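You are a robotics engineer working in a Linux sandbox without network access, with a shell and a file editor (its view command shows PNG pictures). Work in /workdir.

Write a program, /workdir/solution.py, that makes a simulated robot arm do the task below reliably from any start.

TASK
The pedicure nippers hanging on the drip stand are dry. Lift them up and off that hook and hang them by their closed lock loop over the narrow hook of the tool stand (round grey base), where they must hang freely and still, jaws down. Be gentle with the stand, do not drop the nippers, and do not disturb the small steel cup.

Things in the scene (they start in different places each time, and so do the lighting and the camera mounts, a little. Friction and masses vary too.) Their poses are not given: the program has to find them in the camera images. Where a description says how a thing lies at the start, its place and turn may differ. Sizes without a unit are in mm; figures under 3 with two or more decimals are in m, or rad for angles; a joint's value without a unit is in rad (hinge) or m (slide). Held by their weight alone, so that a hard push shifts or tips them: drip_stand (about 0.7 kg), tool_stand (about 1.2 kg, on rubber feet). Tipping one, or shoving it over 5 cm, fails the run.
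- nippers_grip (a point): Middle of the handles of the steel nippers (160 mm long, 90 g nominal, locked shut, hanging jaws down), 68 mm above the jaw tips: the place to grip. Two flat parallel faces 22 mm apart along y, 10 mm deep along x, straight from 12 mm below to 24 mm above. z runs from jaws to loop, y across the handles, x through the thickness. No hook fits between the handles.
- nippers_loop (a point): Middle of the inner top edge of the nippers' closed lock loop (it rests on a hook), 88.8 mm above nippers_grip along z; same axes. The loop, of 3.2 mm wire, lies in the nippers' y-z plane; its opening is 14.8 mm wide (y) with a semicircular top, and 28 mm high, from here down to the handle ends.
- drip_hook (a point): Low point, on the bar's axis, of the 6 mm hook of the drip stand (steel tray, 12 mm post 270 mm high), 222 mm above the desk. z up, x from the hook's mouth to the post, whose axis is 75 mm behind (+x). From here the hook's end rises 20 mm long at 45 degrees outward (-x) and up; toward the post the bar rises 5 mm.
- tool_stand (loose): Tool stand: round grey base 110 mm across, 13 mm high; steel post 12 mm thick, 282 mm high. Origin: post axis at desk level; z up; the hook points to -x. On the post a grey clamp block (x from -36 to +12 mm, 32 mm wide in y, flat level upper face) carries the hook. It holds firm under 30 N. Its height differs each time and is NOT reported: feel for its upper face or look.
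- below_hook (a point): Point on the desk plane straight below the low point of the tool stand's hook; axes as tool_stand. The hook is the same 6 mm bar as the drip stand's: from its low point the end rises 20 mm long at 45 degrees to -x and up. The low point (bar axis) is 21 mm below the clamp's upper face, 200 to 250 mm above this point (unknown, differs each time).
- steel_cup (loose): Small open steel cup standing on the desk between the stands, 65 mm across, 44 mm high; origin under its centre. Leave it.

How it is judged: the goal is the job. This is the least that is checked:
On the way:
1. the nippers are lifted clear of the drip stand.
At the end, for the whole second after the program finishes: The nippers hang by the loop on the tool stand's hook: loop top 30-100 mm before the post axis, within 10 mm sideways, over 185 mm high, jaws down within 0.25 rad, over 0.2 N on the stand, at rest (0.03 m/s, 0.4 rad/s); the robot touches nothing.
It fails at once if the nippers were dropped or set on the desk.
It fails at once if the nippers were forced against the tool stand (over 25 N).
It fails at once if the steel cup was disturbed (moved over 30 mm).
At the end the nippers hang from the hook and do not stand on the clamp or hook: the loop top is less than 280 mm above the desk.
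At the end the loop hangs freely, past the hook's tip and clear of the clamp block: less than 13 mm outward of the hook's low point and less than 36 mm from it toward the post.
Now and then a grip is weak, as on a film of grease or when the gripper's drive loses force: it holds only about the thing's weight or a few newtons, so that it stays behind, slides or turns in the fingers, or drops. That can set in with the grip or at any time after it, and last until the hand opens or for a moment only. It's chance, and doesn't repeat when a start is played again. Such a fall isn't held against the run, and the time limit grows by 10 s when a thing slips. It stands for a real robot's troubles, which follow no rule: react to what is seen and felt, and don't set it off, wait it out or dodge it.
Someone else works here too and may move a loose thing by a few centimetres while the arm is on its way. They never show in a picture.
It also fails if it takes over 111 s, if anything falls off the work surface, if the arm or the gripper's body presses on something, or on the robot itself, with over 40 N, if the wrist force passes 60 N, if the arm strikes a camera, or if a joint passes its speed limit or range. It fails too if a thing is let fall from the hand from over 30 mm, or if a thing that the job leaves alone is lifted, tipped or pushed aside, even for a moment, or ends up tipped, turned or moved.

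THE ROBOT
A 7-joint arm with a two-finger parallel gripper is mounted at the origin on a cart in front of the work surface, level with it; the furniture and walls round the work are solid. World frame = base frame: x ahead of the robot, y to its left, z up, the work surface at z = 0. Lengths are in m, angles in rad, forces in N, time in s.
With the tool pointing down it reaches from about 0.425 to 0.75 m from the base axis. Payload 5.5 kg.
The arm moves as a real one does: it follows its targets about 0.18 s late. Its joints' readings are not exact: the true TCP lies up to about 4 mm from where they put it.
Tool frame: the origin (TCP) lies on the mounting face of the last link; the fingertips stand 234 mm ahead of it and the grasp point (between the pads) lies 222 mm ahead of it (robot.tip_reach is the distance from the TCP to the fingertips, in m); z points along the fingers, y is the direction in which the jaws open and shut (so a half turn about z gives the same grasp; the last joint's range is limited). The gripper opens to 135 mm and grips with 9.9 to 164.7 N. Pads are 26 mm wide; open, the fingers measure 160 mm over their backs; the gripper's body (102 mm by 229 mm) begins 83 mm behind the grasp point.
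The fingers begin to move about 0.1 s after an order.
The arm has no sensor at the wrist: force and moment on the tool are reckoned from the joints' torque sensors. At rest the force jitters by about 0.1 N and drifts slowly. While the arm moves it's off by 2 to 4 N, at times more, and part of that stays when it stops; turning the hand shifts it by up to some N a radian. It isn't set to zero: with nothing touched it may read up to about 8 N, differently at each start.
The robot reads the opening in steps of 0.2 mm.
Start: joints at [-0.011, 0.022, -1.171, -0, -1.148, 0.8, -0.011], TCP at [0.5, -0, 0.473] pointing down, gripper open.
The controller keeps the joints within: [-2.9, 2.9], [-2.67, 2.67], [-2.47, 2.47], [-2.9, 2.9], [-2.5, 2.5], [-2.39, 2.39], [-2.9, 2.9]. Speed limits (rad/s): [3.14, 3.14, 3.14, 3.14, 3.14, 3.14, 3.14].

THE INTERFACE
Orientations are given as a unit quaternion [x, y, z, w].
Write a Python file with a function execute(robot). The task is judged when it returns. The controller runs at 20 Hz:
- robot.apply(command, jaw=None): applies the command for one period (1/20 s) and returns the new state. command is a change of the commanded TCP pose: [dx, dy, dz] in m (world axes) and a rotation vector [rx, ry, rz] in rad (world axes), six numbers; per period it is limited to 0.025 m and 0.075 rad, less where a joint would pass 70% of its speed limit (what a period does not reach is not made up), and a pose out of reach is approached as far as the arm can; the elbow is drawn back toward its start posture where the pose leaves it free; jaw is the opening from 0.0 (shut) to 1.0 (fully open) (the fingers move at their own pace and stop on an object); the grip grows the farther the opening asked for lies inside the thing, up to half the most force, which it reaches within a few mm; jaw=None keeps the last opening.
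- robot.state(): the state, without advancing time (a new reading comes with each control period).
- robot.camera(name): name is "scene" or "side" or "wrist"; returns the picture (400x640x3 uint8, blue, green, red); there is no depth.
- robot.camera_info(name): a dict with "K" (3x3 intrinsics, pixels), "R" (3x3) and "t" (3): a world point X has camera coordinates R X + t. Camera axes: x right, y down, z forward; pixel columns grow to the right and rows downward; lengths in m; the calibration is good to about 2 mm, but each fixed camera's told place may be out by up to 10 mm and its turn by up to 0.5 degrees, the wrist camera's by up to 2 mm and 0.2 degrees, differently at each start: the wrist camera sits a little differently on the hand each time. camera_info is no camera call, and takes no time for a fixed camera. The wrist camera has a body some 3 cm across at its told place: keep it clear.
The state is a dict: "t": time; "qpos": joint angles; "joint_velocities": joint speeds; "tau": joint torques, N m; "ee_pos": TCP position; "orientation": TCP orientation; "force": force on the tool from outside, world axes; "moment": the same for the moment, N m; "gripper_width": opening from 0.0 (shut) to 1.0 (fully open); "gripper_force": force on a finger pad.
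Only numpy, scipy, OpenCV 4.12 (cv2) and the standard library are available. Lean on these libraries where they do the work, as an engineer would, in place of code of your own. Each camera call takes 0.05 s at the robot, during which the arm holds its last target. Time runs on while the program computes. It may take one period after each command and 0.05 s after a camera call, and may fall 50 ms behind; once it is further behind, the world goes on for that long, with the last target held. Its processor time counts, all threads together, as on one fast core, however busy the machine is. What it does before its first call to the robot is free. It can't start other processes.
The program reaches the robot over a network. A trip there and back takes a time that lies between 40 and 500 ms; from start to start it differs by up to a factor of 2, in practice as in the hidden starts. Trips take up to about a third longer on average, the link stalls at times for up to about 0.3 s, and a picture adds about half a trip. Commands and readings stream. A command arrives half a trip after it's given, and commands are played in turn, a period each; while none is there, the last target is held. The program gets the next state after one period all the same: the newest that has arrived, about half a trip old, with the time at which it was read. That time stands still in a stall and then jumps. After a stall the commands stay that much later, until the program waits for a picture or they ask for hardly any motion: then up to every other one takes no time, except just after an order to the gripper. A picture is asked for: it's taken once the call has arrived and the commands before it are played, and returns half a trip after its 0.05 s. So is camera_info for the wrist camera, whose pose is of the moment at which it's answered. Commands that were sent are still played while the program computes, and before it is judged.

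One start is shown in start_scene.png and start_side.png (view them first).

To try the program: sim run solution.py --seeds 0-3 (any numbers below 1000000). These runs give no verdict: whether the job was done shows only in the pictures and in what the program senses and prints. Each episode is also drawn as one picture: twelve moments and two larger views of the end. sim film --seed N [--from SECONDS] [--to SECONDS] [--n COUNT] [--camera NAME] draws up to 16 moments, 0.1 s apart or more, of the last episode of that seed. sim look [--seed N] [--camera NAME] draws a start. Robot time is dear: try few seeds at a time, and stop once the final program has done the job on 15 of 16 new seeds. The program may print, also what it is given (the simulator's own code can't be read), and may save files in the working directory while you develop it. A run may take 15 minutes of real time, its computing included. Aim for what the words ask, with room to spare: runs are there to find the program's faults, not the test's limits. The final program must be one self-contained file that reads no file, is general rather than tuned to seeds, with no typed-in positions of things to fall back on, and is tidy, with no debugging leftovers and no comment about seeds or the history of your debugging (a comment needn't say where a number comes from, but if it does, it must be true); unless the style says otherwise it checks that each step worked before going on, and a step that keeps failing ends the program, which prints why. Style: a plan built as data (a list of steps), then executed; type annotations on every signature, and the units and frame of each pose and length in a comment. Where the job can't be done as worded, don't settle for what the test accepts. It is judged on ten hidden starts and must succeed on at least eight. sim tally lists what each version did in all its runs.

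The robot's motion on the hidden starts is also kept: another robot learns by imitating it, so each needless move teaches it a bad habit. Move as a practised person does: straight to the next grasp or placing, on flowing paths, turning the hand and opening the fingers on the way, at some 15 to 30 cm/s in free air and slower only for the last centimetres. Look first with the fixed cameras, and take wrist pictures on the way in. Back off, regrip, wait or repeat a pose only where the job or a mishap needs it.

View /workdir/start_scene.png

View /workdir/start_side.png

```bash
cd /workdir; ls -la; sim --help; sim run --help; sim look --help; sim film --help; nproc; python3 -V
```

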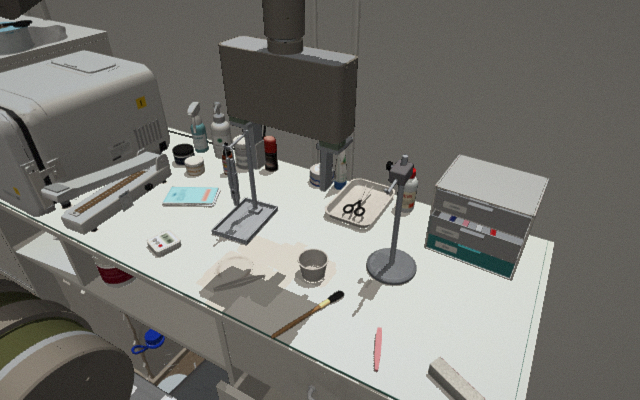

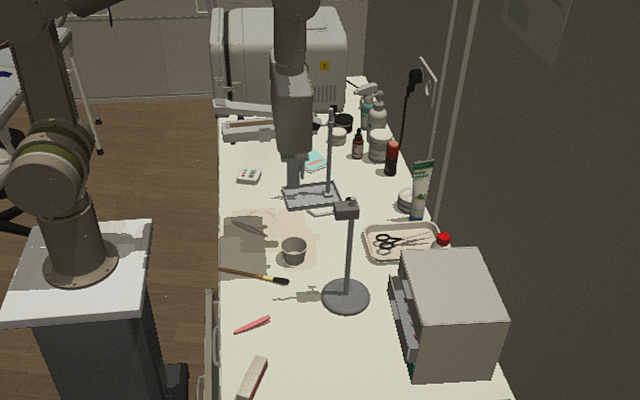

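```text
total 884
drwxr-xr-x  3 agent agent   4096 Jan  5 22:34 .
drwxr-xr-x 23 root  root    4096 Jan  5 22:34 ..
drwxr-xr-x  2 agent agent   4096 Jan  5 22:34 pics
-rw-r--r--  1 agent agent 436522 Jan  1  1970 start_scene.png
-rw-r--r--  1 agent agent 452076 Jan  1  1970 start_side.png
usage: sim [-h] {run,look,film,tally} ...

positional arguments:
  {run,look,film,tally}

options:
  -h, --help            show this help message and exit
usage: sim run [-h] [--seeds SEEDS] [--film] program

positional arguments:
  program

options:
  -h, --help     show this help message and exit
  --seeds SEEDS
  --film
usage: sim look [-h] [--seed SEED] [--camera CAMERA]

options:
  -h, --help       show this help message and exit
  --seed SEED
  --camera CAMERA
usage: sim film [-h] [--seed SEED] [--from START] [--to STOP] [--n N]
                [--camera CAMERA]

options:
  -h, --help       show this help message and exit
  --seed SEED
  --from START
  --to STOP
  --n N
  --camera CAMERA
4
Python 3.13.15
```

```bash
cd /workdir; ls -la . pics; sim tally; for s in 1 2 3; do sim look --seed $s; done; sim look --seed 1 --camera wrist; sim look --seed 1 --camera side; ls pics
```

```text
.:
total 884
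drwxr-xr-x  3 agent agent   4096 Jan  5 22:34 .
drwxr-xr-x 23 root  root    4096 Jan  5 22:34 ..
drwxr-xr-x  2 agent agent   4096 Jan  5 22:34 pics
-rw-r--r--  1 agent agent 436522 Jan  1  1970 start_scene.png
-rw-r--r--  1 agent agent 452076 Jan  1  1970 start_side.png

pics:
total 8
drwxr-xr-x 2 agent agent 4096 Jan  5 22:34 .
drwxr-xr-x 3 agent agent 4096 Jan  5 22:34 ..
no runs yet
picture: /workdir/pics/look_1.png
picture: /workdir/pics/look_2.png
picture: /workdir/pics/look_3.png
picture: /workdir/pics/look_4.png
picture: /workdir/pics/look_5.png
look_1.png
look_2.png
look_3.png
look_4.png
look_5.png
```

View /workdir/pics/look_1.png

View /workdir/pics/look_2.png

View /workdir/pics/look_3.png

View /workdir/pics/look_4.png

View /workdir/pics/look_5.png

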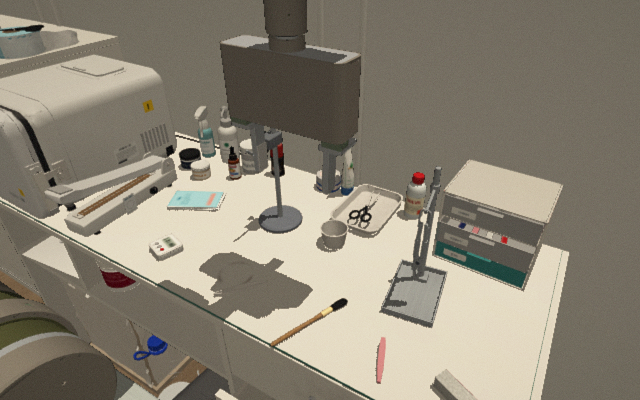

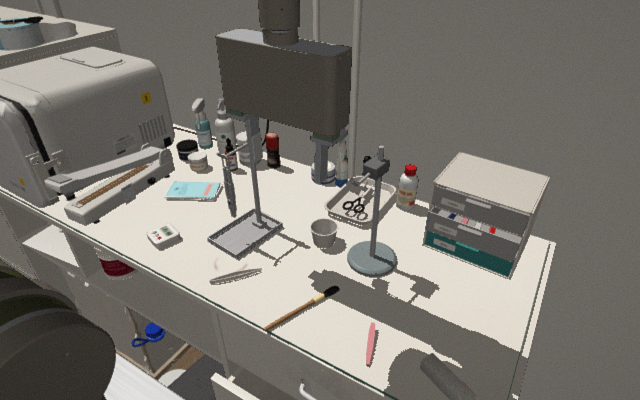

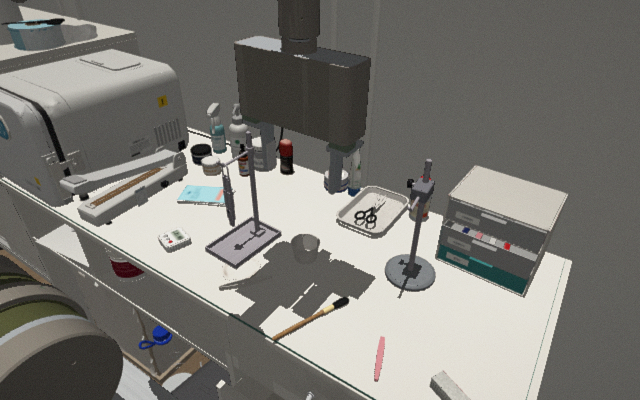

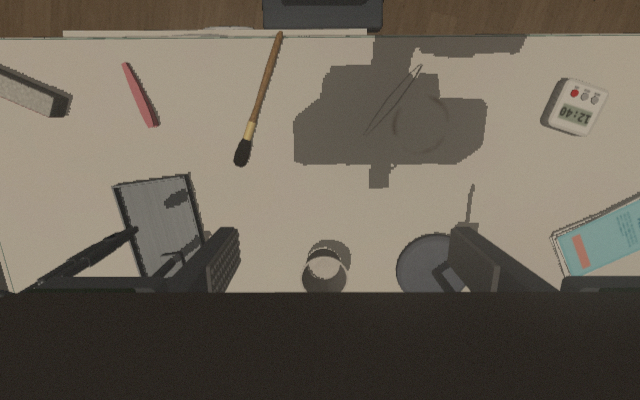

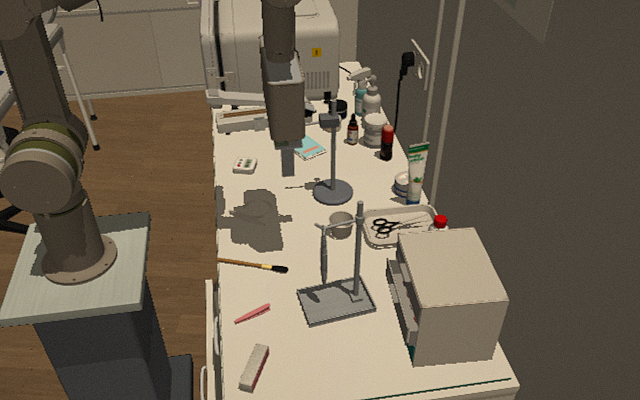

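```bash
cd /workdir; mkdir -p d; cat > probe0.py <<'E'
import numpy as np, cv2, pickle, time, os
def execute(robot):
    d={'state':robot.state()}
    for c in ('scene','side','wrist'):
        d[c]=robot.camera(c); d[c+'_info']=robot.camera_info(c)
        print(c, robot.state()['t'], {k:np.round(v,4).tolist() for k,v in d[c+'_info'].items()}, -np.array(d[c+'_info']['R']).T@d[c+'_info']['t'])
    print(d['state'], robot.tip_reach, [a for a in dir(robot) if not a.startswith('_')])
    n='d/s_%d.pkl'%int(d['scene'].sum()); print(n)
    pickle.dump(d,open(n,'wb'))
E
sim run probe0.py --seeds 0-1; ls d pics
```

```text
seed 0: ran (2.99 s)
  peaks (forces smoothed over 0.04 s; joint_speed as a share of its limit): {'wrist_N': 0.02, 'joint_speed': 0.0}
  printed:
    scene 0.3167 {'K': [[426.8466, 0.0, 328.5152], [0.0, 426.8466, 201.4132], [0.0, 0.0, 1.0]], 'R': [[0.4997, -0.8657, -0.0307], [-0.5025, -0.2609, -0.8243], [0.7056, 0.4273, -0.5653]], 't': [-0.3138, 0.3875, 0.5818]} [-0.05899631 -0.41920523  0.63869061]
    side 0.8 {'K': [[579.7789, 0.0, 315.0262], [0.0, 579.7789, 202.2417], [0.0, 0.0, 1.0]], 'R': [[0.9838, -0.1776, -0.0222], [-0.1241, -0.5875, -0.7996], [0.129, 0.7895, -0.6001]], 't': [-0.5524, 0.1647, 1.3572]} [ 0.38883225 -1.07283371  0.93385739]
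    wrist 1.5667 {'K': [[321.5444, 0.0, 320.3736], [0.0, 321.5444, 199.1767], [0.0, 0.0, 1.0]], 'R': [[-0.0005, 1.0, 0.0002], [0.9645, 0.0004, 0.264], [0.264, 0.0003, -0.9645]], 't': [0.0176, -0.516, 0.3062]} [ 0.41686013 -0.01749951  0.431507  ]
    {'t': 0.0, 'qpos': array([-1.14073282e-02,  2.29737438e-02, -1.17156005e+00,  7.51954851e-05,
           -1.14814756e+00,  8.00180162e-01, -1.13857775e-02]), 'joint_velocities': array([-8.19802627e-04, -3.59255906e-04, -1.03696620e-03, -1.41158000e-04,
            5.90095203e-04,  1.16039205e-03,  8.05049852e-05]), 'tau': array([ -0.6462187 , -53.44235908,  40.07348752,  -2.33299117,
             3.50729665,   0.58253681,   0.06525093]), 'ee_pos': array([4.99949898e-01, 9.05835777e-06, 4.71970166e-01]), 'orientation': array([-3.06201152e-06,  9.99999798e-01,  4.21867159e-05, -6.33992831e-04]), 'force': array([ 1.57300122,  1.16152226, -1.82678495]), 'moment': array([ 0.2797001 , -0.29638687,  0.05196166]), 'gripper_force': 0.0, 'gripper_width': 1.0002959455460194} 0.234 ['IKError', 'apply', 'camera', 'camera_info', 'state', 'tip_reach']
    d/s_100096031.pkl
seed 1: ran (2.82 s)
  peaks (forces smoothed over 0.04 s; joint_speed as a share of its limit): {'wrist_N': 0.02, 'joint_speed': 0.0}
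  printed:
    scene 0.3167 {'K': [[426.8466, 0.0, 328.5152], [0.0, 426.8466, 201.4132], [0.0, 0.0, 1.0]], 'R': [[0.5127, -0.8586, -0.0051], [-0.4811, -0.2824, -0.8299], [0.7111, 0.4279, -0.5579]], 't': [-0.3188, 0.3965, 0.5559]} [-0.04109474 -0.39965201  0.63752891]
    side 0.675 {'K': [[579.7789, 0.0, 315.0262], [0.0, 579.7789, 202.2417], [0.0, 0.0, 1.0]], 'R': [[0.9872, -0.1594, -0.0102], [-0.1078, -0.6177, -0.779], [0.1178, 0.7701, -0.6269]], 't': [-0.5618, 0.1299, 1.3751]} [ 0.40652615 -1.06825791  0.95754065]
    wrist 1.3917 {'K': [[321.5444, 0.0, 320.3736], [0.0, 321.5444, 199.1767], [0.0, 0.0, 1.0]], 'R': [[-0.0005, 1.0, 0.0002], [0.9645, 0.0004, 0.264], [0.264, 0.0003, -0.9645]], 't': [0.0176, -0.516, 0.3062]} [ 0.41685989 -0.01750067  0.43150882]
    {'t': 0.0, 'qpos': array([-1.13983033e-02,  2.29820147e-02, -1.17157264e+00,  6.62121568e-05,
           -1.14814501e+00,  8.00204034e-01, -1.14036159e-02]), 'joint_velocities': array([-6.91309178e-04, -3.29285535e-05,  6.39480391e-04,  6.19002940e-04,
            7.00394845e-04,  4.93410738e-04,  3.32247072e-04]), 'tau': array([ 1.00510081e+00, -5.26681242e+01,  3.99129403e+01, -9.51993200e-01,
            4.16496236e+00, -1.16722299e-02,  2.12698776e-01]), 'ee_pos': array([4.99946287e-01, 1.09798059e-05, 4.71960214e-01]), 'orientation': array([-1.48405872e-05,  9.99999785e-01,  3.82538140e-05, -6.55128359e-04]), 'force': array([-0.341395  , -2.43474108, -0.50687654]), 'moment': array([-0.0707015 , -0.03823324,  0.20471543]), 'gripper_force': 0.0, 'gripper_width': 1.0002959455460194} 0.234 ['IKError', 'apply', 'camera', 'camera_info', 'state', 'tip_reach']
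    d/s_99709536.pkl
2 run
d:
s_100096031.pkl
s_99709536.pkl

pics:
look_1.png
look_2.png
look_3.png
look_4.png
look_5.png
```

```bash
cd /workdir; cat > t.py <<'E'
import pickle,numpy as np,cv2
def bp(i,uv,z):
    C=-i['R'].T@i['t']; r=i['R'].T@np.linalg.inv(i['K'])@[*uv,1]; return (C+r*(z-C[2])/r[2]).round(4)
a=pickle.load(open('d/s_100096031.pkl','rb'));b=pickle.load(open('d/s_99709536.pkl','rb'))
print(bp(a['scene_info'],(391,265),.013),bp(a['side_info'],(346,295),.013),bp(a['side_info'],(331,109),.27))
print(bp(b['scene_info'],(280,218),.013),bp(b['side_info'],(333,190),.013),bp(b['side_info'],(360,203),.27),bp(b['scene_info'],(437,169),.27))
print([bp(b['side_info'],p,.012) for p in [(296,289),(363,276),(375,309),(307,324)]])
o=[]
for d in (a,b):
    o.append(np.hstack([cv2.resize(d['scene'][100:330,190:470],None,fx=3,fy=3,interpolation=cv2.INTER_CUBIC),cv2.resize(d['side'][100:330,250:410],None,fx=3,fy=3,interpolation=cv2.INTER_CUBIC)]))
cv2.imwrite('v.png',np.vstack(o))
E
python3 t.py
```

View /workdir/v.png

```text
[ 0.5769 -0.1828  0.013 ] [ 0.593  -0.2066  0.013 ] [0.6364 0.1633 0.27  ]
[0.6307 0.1454 0.013 ] [0.6396 0.1352 0.013 ] [ 0.619  -0.2405  0.27  ] [ 0.6093 -0.2284  0.27  ]
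[array([ 0.4947, -0.1994,  0.012 ]), array([ 0.6482, -0.1859,  0.012 ]), array([ 0.6518, -0.2839,  0.012 ]), array([ 0.5041, -0.2995,  0.012 ])]
```

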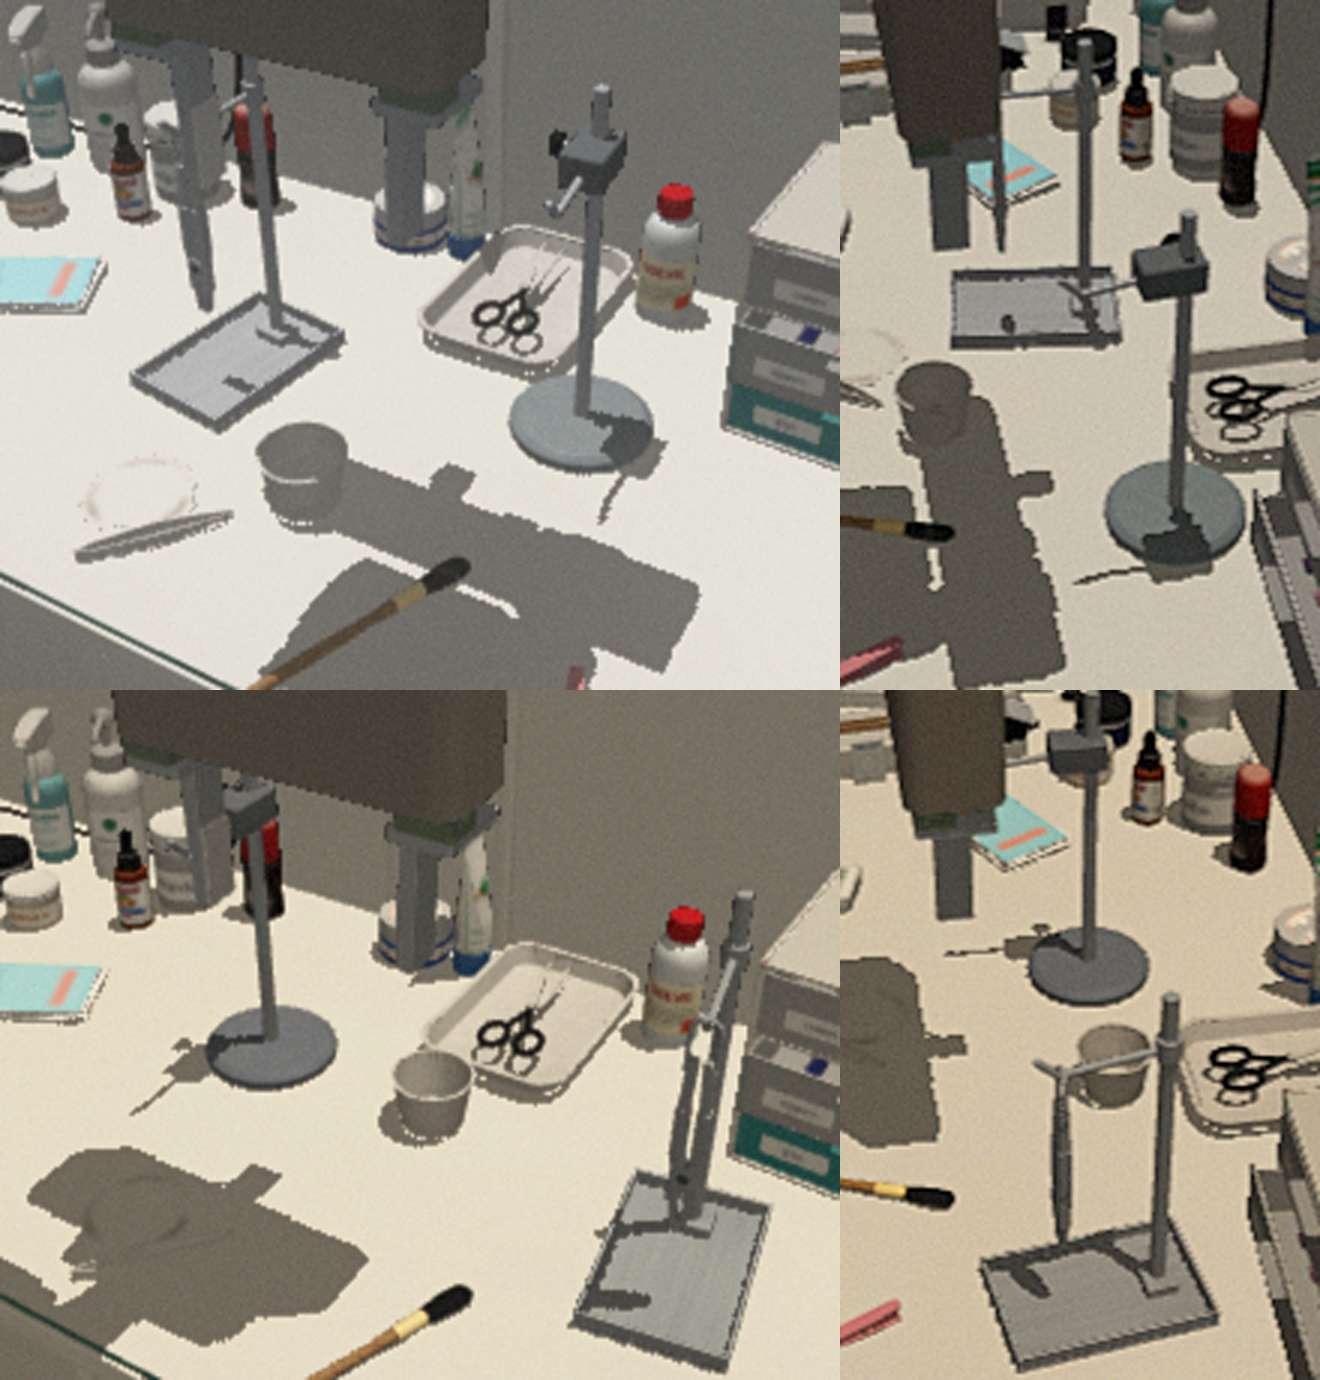

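```bash
cd /workdir; cat > probe1.py <<'E'
import numpy as np, cv2, pickle
from scipy.spatial.transform import Rotation as Ro
def ori(yaw,tilt): return Ro.from_euler('z',yaw)*Ro.from_euler('y',np.pi-tilt)
def execute(robot):
    s=robot.state(); log=[]; pics=[]
    cur={'R':Ro.from_quat(s['orientation']),'p':s['ee_pos'].copy()}
    def pic(c):
        im=robot.camera(c); st=robot.state(); pics.append(dict(name=c,im=im,info=robot.camera_info(c),state=st,cmd=(cur['p'].copy(),cur['R'].as_quat())))
    def go(g,yaw,tilt,T):
        R0=cur['R']; g0=cur['p']+R0.apply([0,0,.222]); R1=ori(yaw,np.radians(tilt)); rv=(R1*R0.inv()).as_rotvec(); n=int(T*20)
        for i in range(1,n+7):
            u=min(1,i/n); u=u*u*(3-2*u); R=Ro.from_rotvec(rv*u)*R0; p=g0+(np.array(g)-g0)*u-R.apply([0,0,.222])
            st=robot.apply(np.r_[p-cur['p'],(R*cur['R'].inv()).as_rotvec()]); cur['p']=p;cur['R']=R; log.append((st,p,R.as_quat()))
        pic('wrist'); st=robot.state()
        print(g,tilt,st['t'],st['qpos'].round(2),((st['ee_pos']-p)*1e3).round(1),(Ro.from_quat(st['orientation'])*R.inv()).as_rotvec().round(4),st['force'].round(1))
    pic('scene');pic('side');pic('wrist')
    go([.42,0,.29],0,55,2); pic('scene');pic('side')
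    go([.43,.15,.29],0,60,1.5)
    go([.44,.15,.17],0,60,1.5); pic('side')
    go([.43,-.2,.29],0,60,2.5)
    go([.43,-.2,.17],0.2,60,1.5)
    go([.43,-.15,.27],-0.3,70,1.5)
    n='d/p_%d.pkl'%int(pics[0]['im'].sum()); print(n)
    pickle.dump((pics,log),open(n,'wb'))
E
sim run probe1.py --seeds 0-1
```

```text
seed 0: ran (21.43 s)
  peaks (forces smoothed over 0.04 s; joint_speed as a share of its limit): {'wrist_N': 2.66, 'joint_speed': 0.68}
  printed:
    [0.42, 0, 0.29] 55 4.6917 [-0.5  -1.81 -2.47  0.39 -0.98  0.65 -0.29] [7.8 1.2 5.3] [ 0.0079  0.045  -0.0047] [ 1.   1.5 -2.7]
    [0.43, 0.15, 0.29] 60 8.2 [-1.27 -2.   -2.26  1.13 -1.85  0.19 -0.27] [7.9 1.1 4.7] [ 0.0081  0.046  -0.0043] [ 2.7  2.5 -2. ]
    [0.44, 0.15, 0.17] 60 10.7833 [-1.58 -2.26 -2.47  1.45 -2.48 -0.35 -0.24] [7.9 1.2 4.8] [ 0.0082  0.0462 -0.0042] [ 1.3  1.9 -0.9]
    [0.43, -0.2, 0.29] 60 14.85 [-1.72 -0.76 -2.09  1.02 -1.91 -0.09 -1.44] [ 9.1  9.7 17.3] [ 0.0019  0.0579 -0.0123] [ 1.   1.  -2.3]
    [0.43, -0.2, 0.17] 60 17.4583 [-1.65 -0.52 -2.24  0.95 -1.59  0.13 -1.84] [ 9.3  9.9 16.2] [-0.0047  0.0559 -0.0118] [ 0.4  0.7 -1.4]
    [0.43, -0.15, 0.27] 70 20.0083 [-1.67 -1.14 -2.47  1.12 -2.5  -0.99 -1.27] [12.2  0.8 17.3] [0.0215 0.068  0.0152] [ 2.5  2.7 -0.7]
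    d/p_100096031.pkl
seed 1: ran (21.02 s)
  peaks (forces smoothed over 0.04 s; joint_speed as a share of its limit): {'wrist_N': 2.77, 'joint_speed': 0.67}
  printed:
    [0.42, 0, 0.29] 55 4.4 [-0.5  -1.81 -2.47  0.39 -0.98  0.65 -0.29] [7.8 1.2 5.3] [ 0.0079  0.0449 -0.0047] [-3.1 -0.6 -1.3]
    [0.43, 0.15, 0.29] 60 7.8583 [-1.27 -2.   -2.26  1.13 -1.85  0.19 -0.27] [7.9 1.1 4.7] [ 0.008   0.0459 -0.0044] [-3.  -2.3  0.6]
    [0.44, 0.15, 0.17] 60 10.4417 [-1.58 -2.26 -2.47  1.45 -2.48 -0.35 -0.24] [7.9 1.2 4.8] [ 0.0082  0.0461 -0.0042] [-2.2 -2.5  0. ]
    [0.43, -0.2, 0.29] 60 14.4667 [-1.72 -0.76 -2.09  1.02 -1.91 -0.09 -1.44] [ 9.1  9.6 17.5] [ 0.0015  0.0579 -0.0122] [-2.8 -0.9 -0.9]
    [0.43, -0.2, 0.17] 60 17.0583 [-1.65 -0.52 -2.24  0.95 -1.59  0.13 -1.84] [ 9.3  9.9 16.2] [-0.0047  0.0559 -0.0118] [-3.  -2.1  1. ]
    [0.43, -0.15, 0.27] 70 19.5917 [-1.67 -1.14 -2.47  1.12 -2.5  -0.99 -1.27] [12.1  0.8 17.2] [0.0215 0.0686 0.015 ] [-2.9 -2.5 -0.7]
    d/p_99709536.pkl
seed 0 drawn, picture: /workdir/pics/film_4_0.png
seed 1 drawn, picture: /workdir/pics/film_4_1.png
2 run
```

View /workdir/pics/film_4_0.png

```bash
cd /workdir; cat > t.py <<'E'
import pickle,numpy as np,cv2
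for k,n in enumerate(('100096031','99709536')):
    pics,log=pickle.load(open(f'd/p_{n}.pkl','rb'))
    w=[p['im'] for p in pics if p['name']=='wrist'][1:]
    cv2.imwrite(f'v{k}.png',np.vstack([np.hstack(w[i:i+2]) for i in (0,2,4)]))
for s,p,q in log[:50:3]: print(s['t'],s['qpos'].round(2),s['ee_pos'].round(3))
E
python3 t.py
```

View /workdir/v0.png

View /workdir/v1.png

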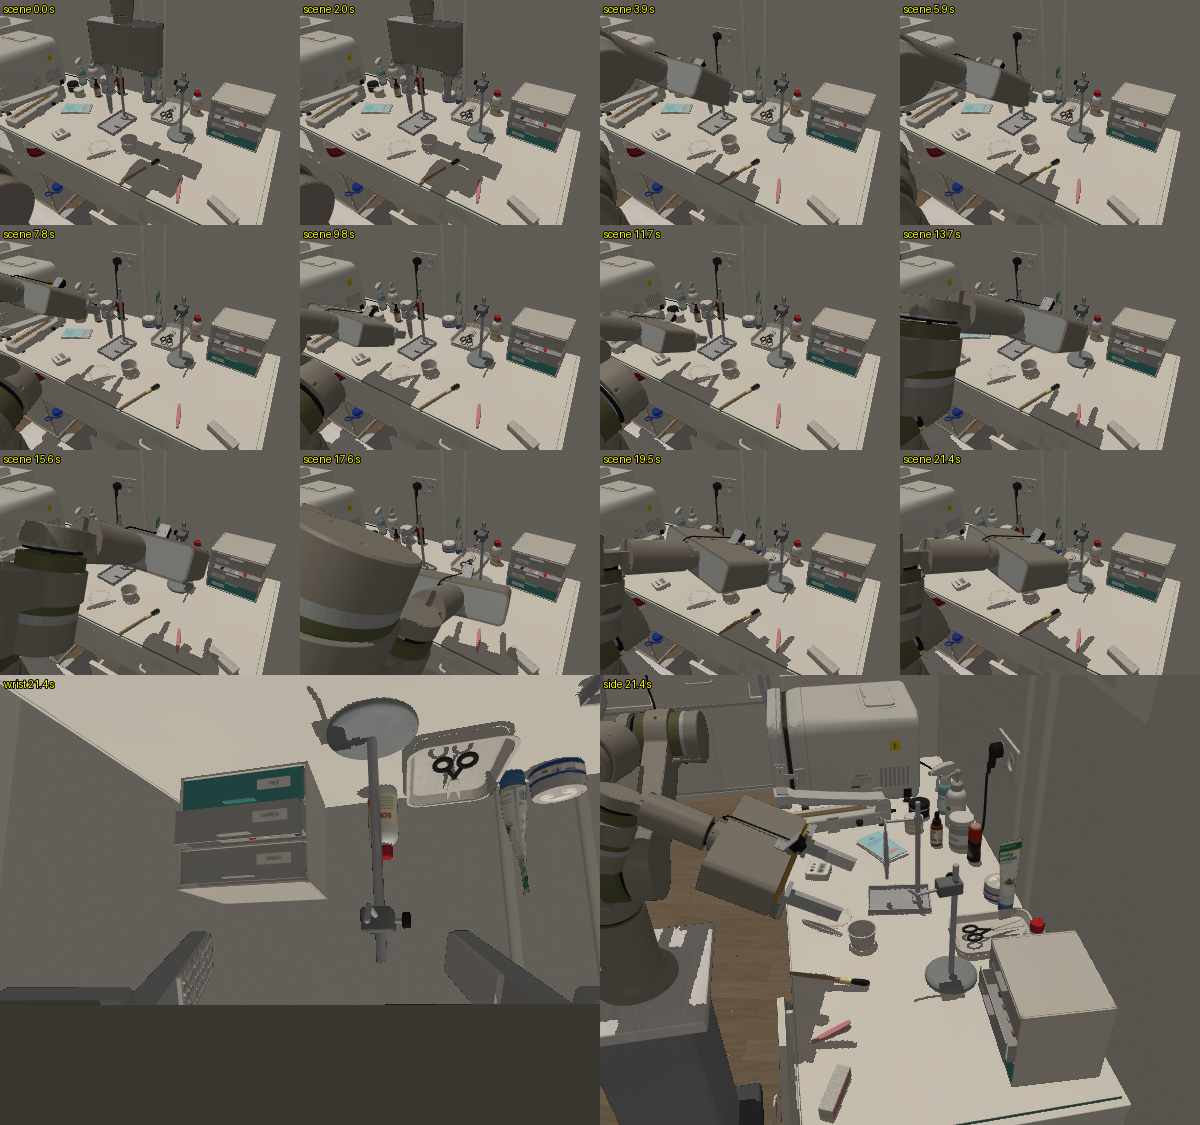

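```text
1.4333 [-0.01  0.02 -1.17  0.   -1.15  0.8  -0.01] [0.5   0.    0.472]
1.6 [-0.01  0.02 -1.17  0.   -1.15  0.8  -0.01] [0.5   0.    0.472]
1.725 [-0.01  0.02 -1.17  0.   -1.15  0.8  -0.01] [0.5   0.    0.472]
1.9 [-0.01  0.02 -1.18  0.   -1.15  0.8  -0.01] [0.498 0.    0.473]
2.0417 [-0.01 -0.02 -1.21  0.   -1.15  0.77 -0.01] [0.491 0.    0.474]
2.1667 [-0.01 -0.08 -1.26  0.   -1.17  0.72 -0.01] [0.479 0.    0.476]
2.3 [-0.01 -0.16 -1.33  0.   -1.18  0.66 -0.01] [0.461 0.    0.477]
2.4917 [-0.01 -0.32 -1.47  0.   -1.21  0.55 -0.01] [0.429 0.    0.477]
2.6167 [-0.02 -0.44 -1.57  0.   -1.23  0.47 -0.01] [ 0.404 -0.     0.476]
2.7667 [-0.02 -0.59 -1.69  0.01 -1.25  0.37 -0.02] [ 0.374 -0.     0.472]
2.9417 [-0.03 -0.79 -1.83  0.01 -1.29  0.26 -0.03] [ 0.339 -0.001  0.465]
3.0583 [-0.04 -0.9  -1.91  0.02 -1.31  0.2  -0.03] [ 0.319 -0.001  0.459]
3.175 [-0.06 -1.03 -1.99  0.04 -1.34  0.14 -0.05] [ 0.299 -0.001  0.452]
3.3917 [-0.2  -1.25 -2.13  0.14 -1.39  0.07 -0.15] [ 0.267 -0.004  0.437]
3.5333 [-0.41 -1.43 -2.23  0.31 -1.33  0.2  -0.28] [ 0.255 -0.     0.429]
3.6917 [-0.52 -1.67 -2.38  0.4  -1.12  0.49 -0.31] [0.25  0.001 0.425]
5.4167 [-0.5  -1.81 -2.47  0.39 -0.98  0.65 -0.29] [0.246 0.001 0.423]
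```

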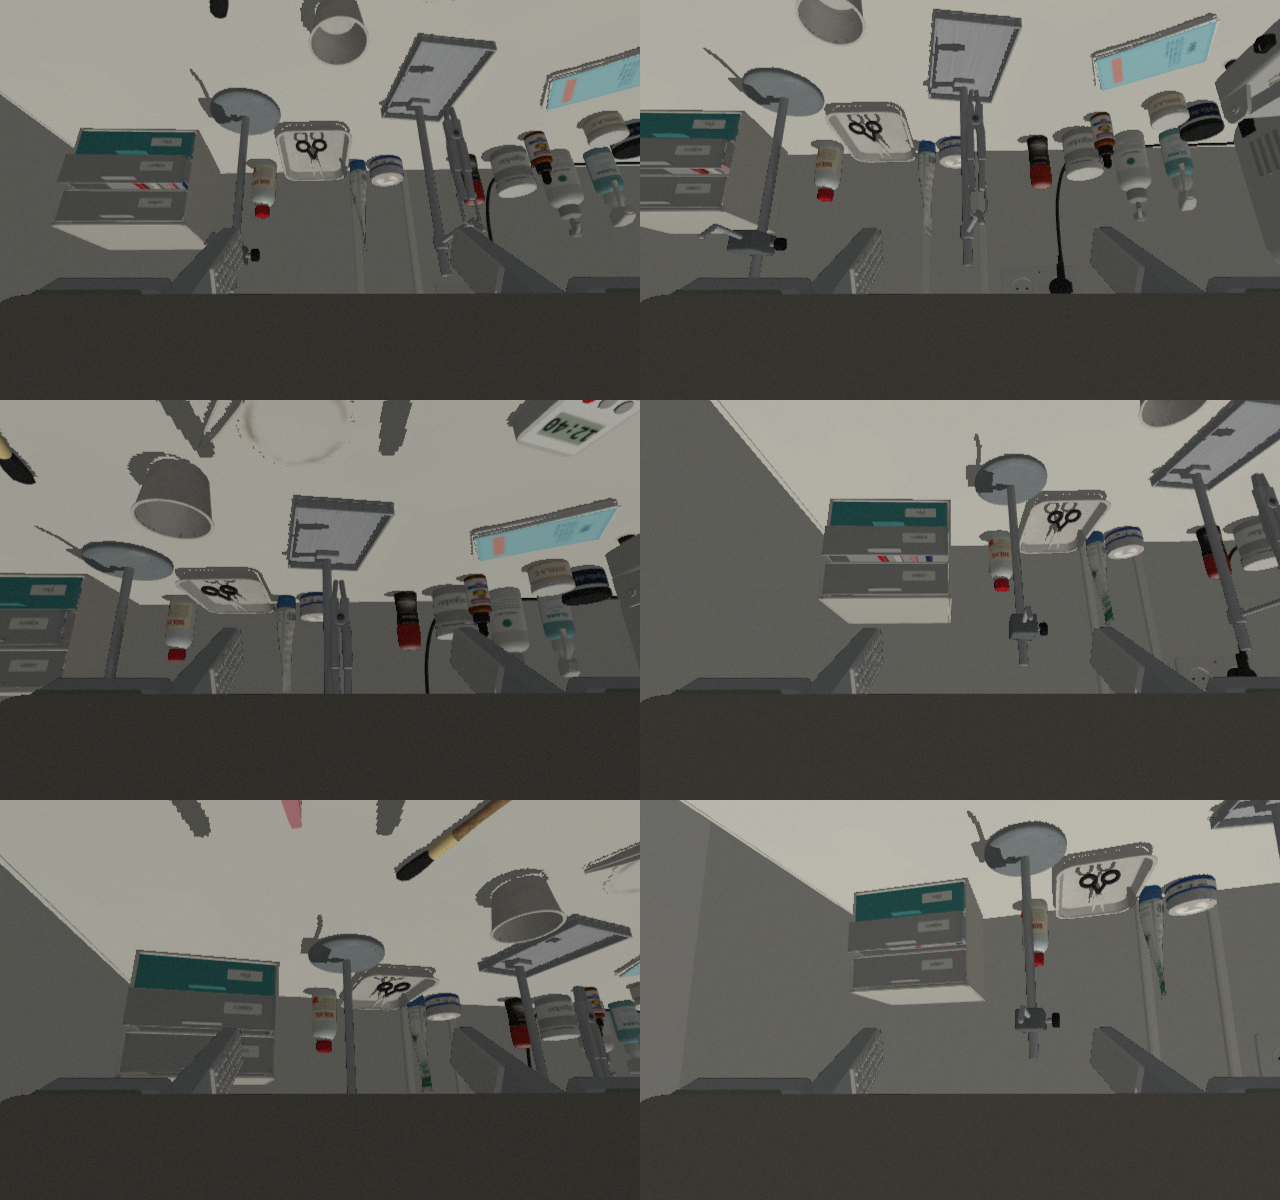

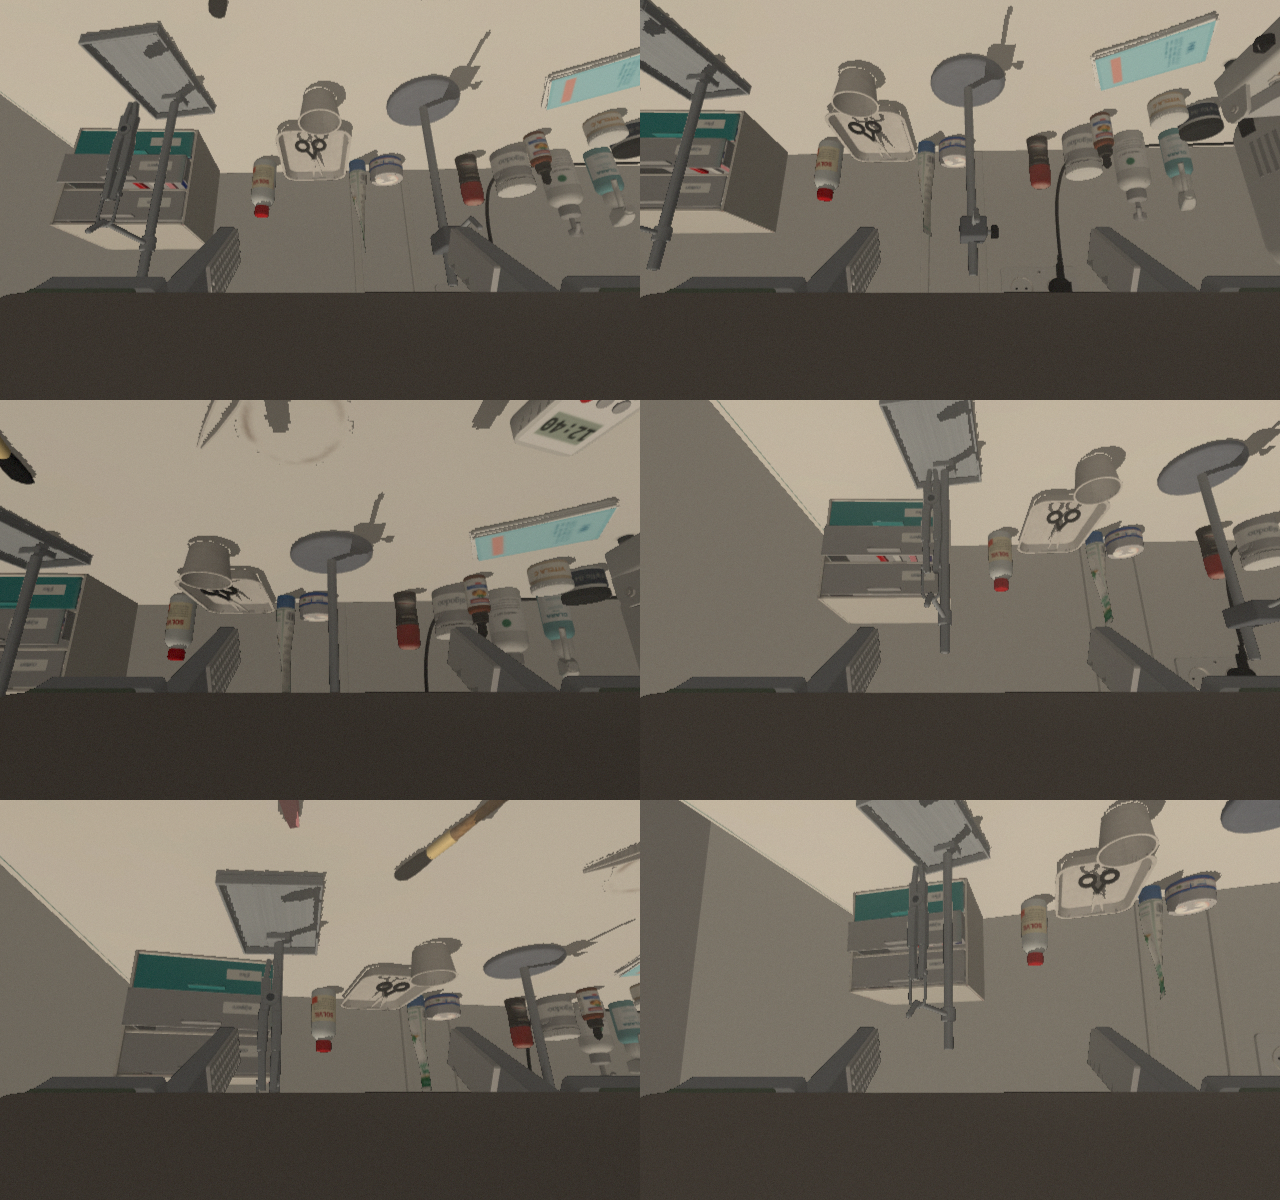

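```bash
cd /workdir; cat > fitk.py <<'E'
import pickle,numpy as np,itertools
from scipy.spatial.transform import Rotation as Ro
pics,log=pickle.load(open('d/p_100096031.pkl','rb'))
Q=np.array([s['qpos'] for s,_,_ in log]);P=np.array([s['ee_pos'] for s,_,_ in log]);R=Ro.from_quat([s['orientation'] for s,_,_ in log])
ax={'z':[0,0,1],'-z':[0,0,-1],'y':[0,1,0],'-y':[0,-1,0],'x':[1,0,0],'-x':[-1,0,0]}
best=[]
for c in itertools.product(['z','-z'],['y','-y'],['y','-y'],['z','-z','x','-x'],['y','-y'],['y','-y'],['z','-z','x','-x']):
    r=Ro.identity(len(Q))
    for i,a in enumerate(c): r=r*Ro.from_rotvec(np.outer(Q[:,i],ax[a]))
    e=r.inv()*R; best.append(((e*e.mean().inv()).magnitude().mean(),c,e.mean().as_rotvec().round(3)))
best.sort(key=lambda b:b[0]);print(best[:2])
c=best[0][1]; r=Ro.identity(len(Q));A=[r.as_matrix()]
for i,a in enumerate(c): r=r*Ro.from_rotvec(np.outer(Q[:,i],ax[a]));A.append(r.as_matrix())
A=np.concatenate(A,2).reshape(-1,24);x=np.linalg.lstsq(A,P.ravel(),rcond=1e-6)[0];print(x.reshape(8,3).round(4),np.abs(A@x-P.ravel()).max())
pickle.dump(([ax[a] for a in c],x.reshape(8,3),best[0][2]),open('d/kin.pkl','wb'))
E
python3 fitk.py; sim run probe0.py --seeds 2-13 | grep -E "pkl|seed"
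```

```text
[(np.float64(2.593393804411089e-16), ('z', 'y', '-y', 'z', '-y', 'y', 'z'), array([ 0., -0., -0.])), (np.float64(0.08287731386458716), ('-z', 'y', '-y', '-z', '-y', 'y', '-z'), array([-0.022,  0.   , -0.003]))]
[[ 0.     -0.      0.1393]
 [-0.      0.0071  0.1393]
 [ 0.      0.0071  0.3138]
 [-0.      0.0071  0.2123]
 [ 0.     -0.0052  0.2123]
 [ 0.     -0.0052  0.1367]
 [ 0.     -0.0052  0.0905]
 [ 0.     -0.      0.0905]] 8.049116928532385e-16
seed 2: ran (2.5 s)
    d/s_92562885.pkl
seed 3: ran (2.68 s)
    d/s_93407604.pkl
seed 4: ran (2.75 s)
    d/s_98246391.pkl
seed 5: ran (2.74 s)
    d/s_100977610.pkl
seed 6: ran (3.22 s)
    d/s_105581379.pkl
seed 7: ran (2.64 s)
    d/s_96484422.pkl
seed 8: ran (2.58 s)
    d/s_103076251.pkl
seed 9: ran (2.99 s)
    d/s_101398653.pkl
seed 10: ran (3.37 s)
    d/s_105170017.pkl
seed 11: ran (2.62 s)
    d/s_85258595.pkl
seed 12: ran (3.03 s)
    d/s_86816289.pkl
seed 13: ran (3.07 s)
    d/s_90445821.pkl
```

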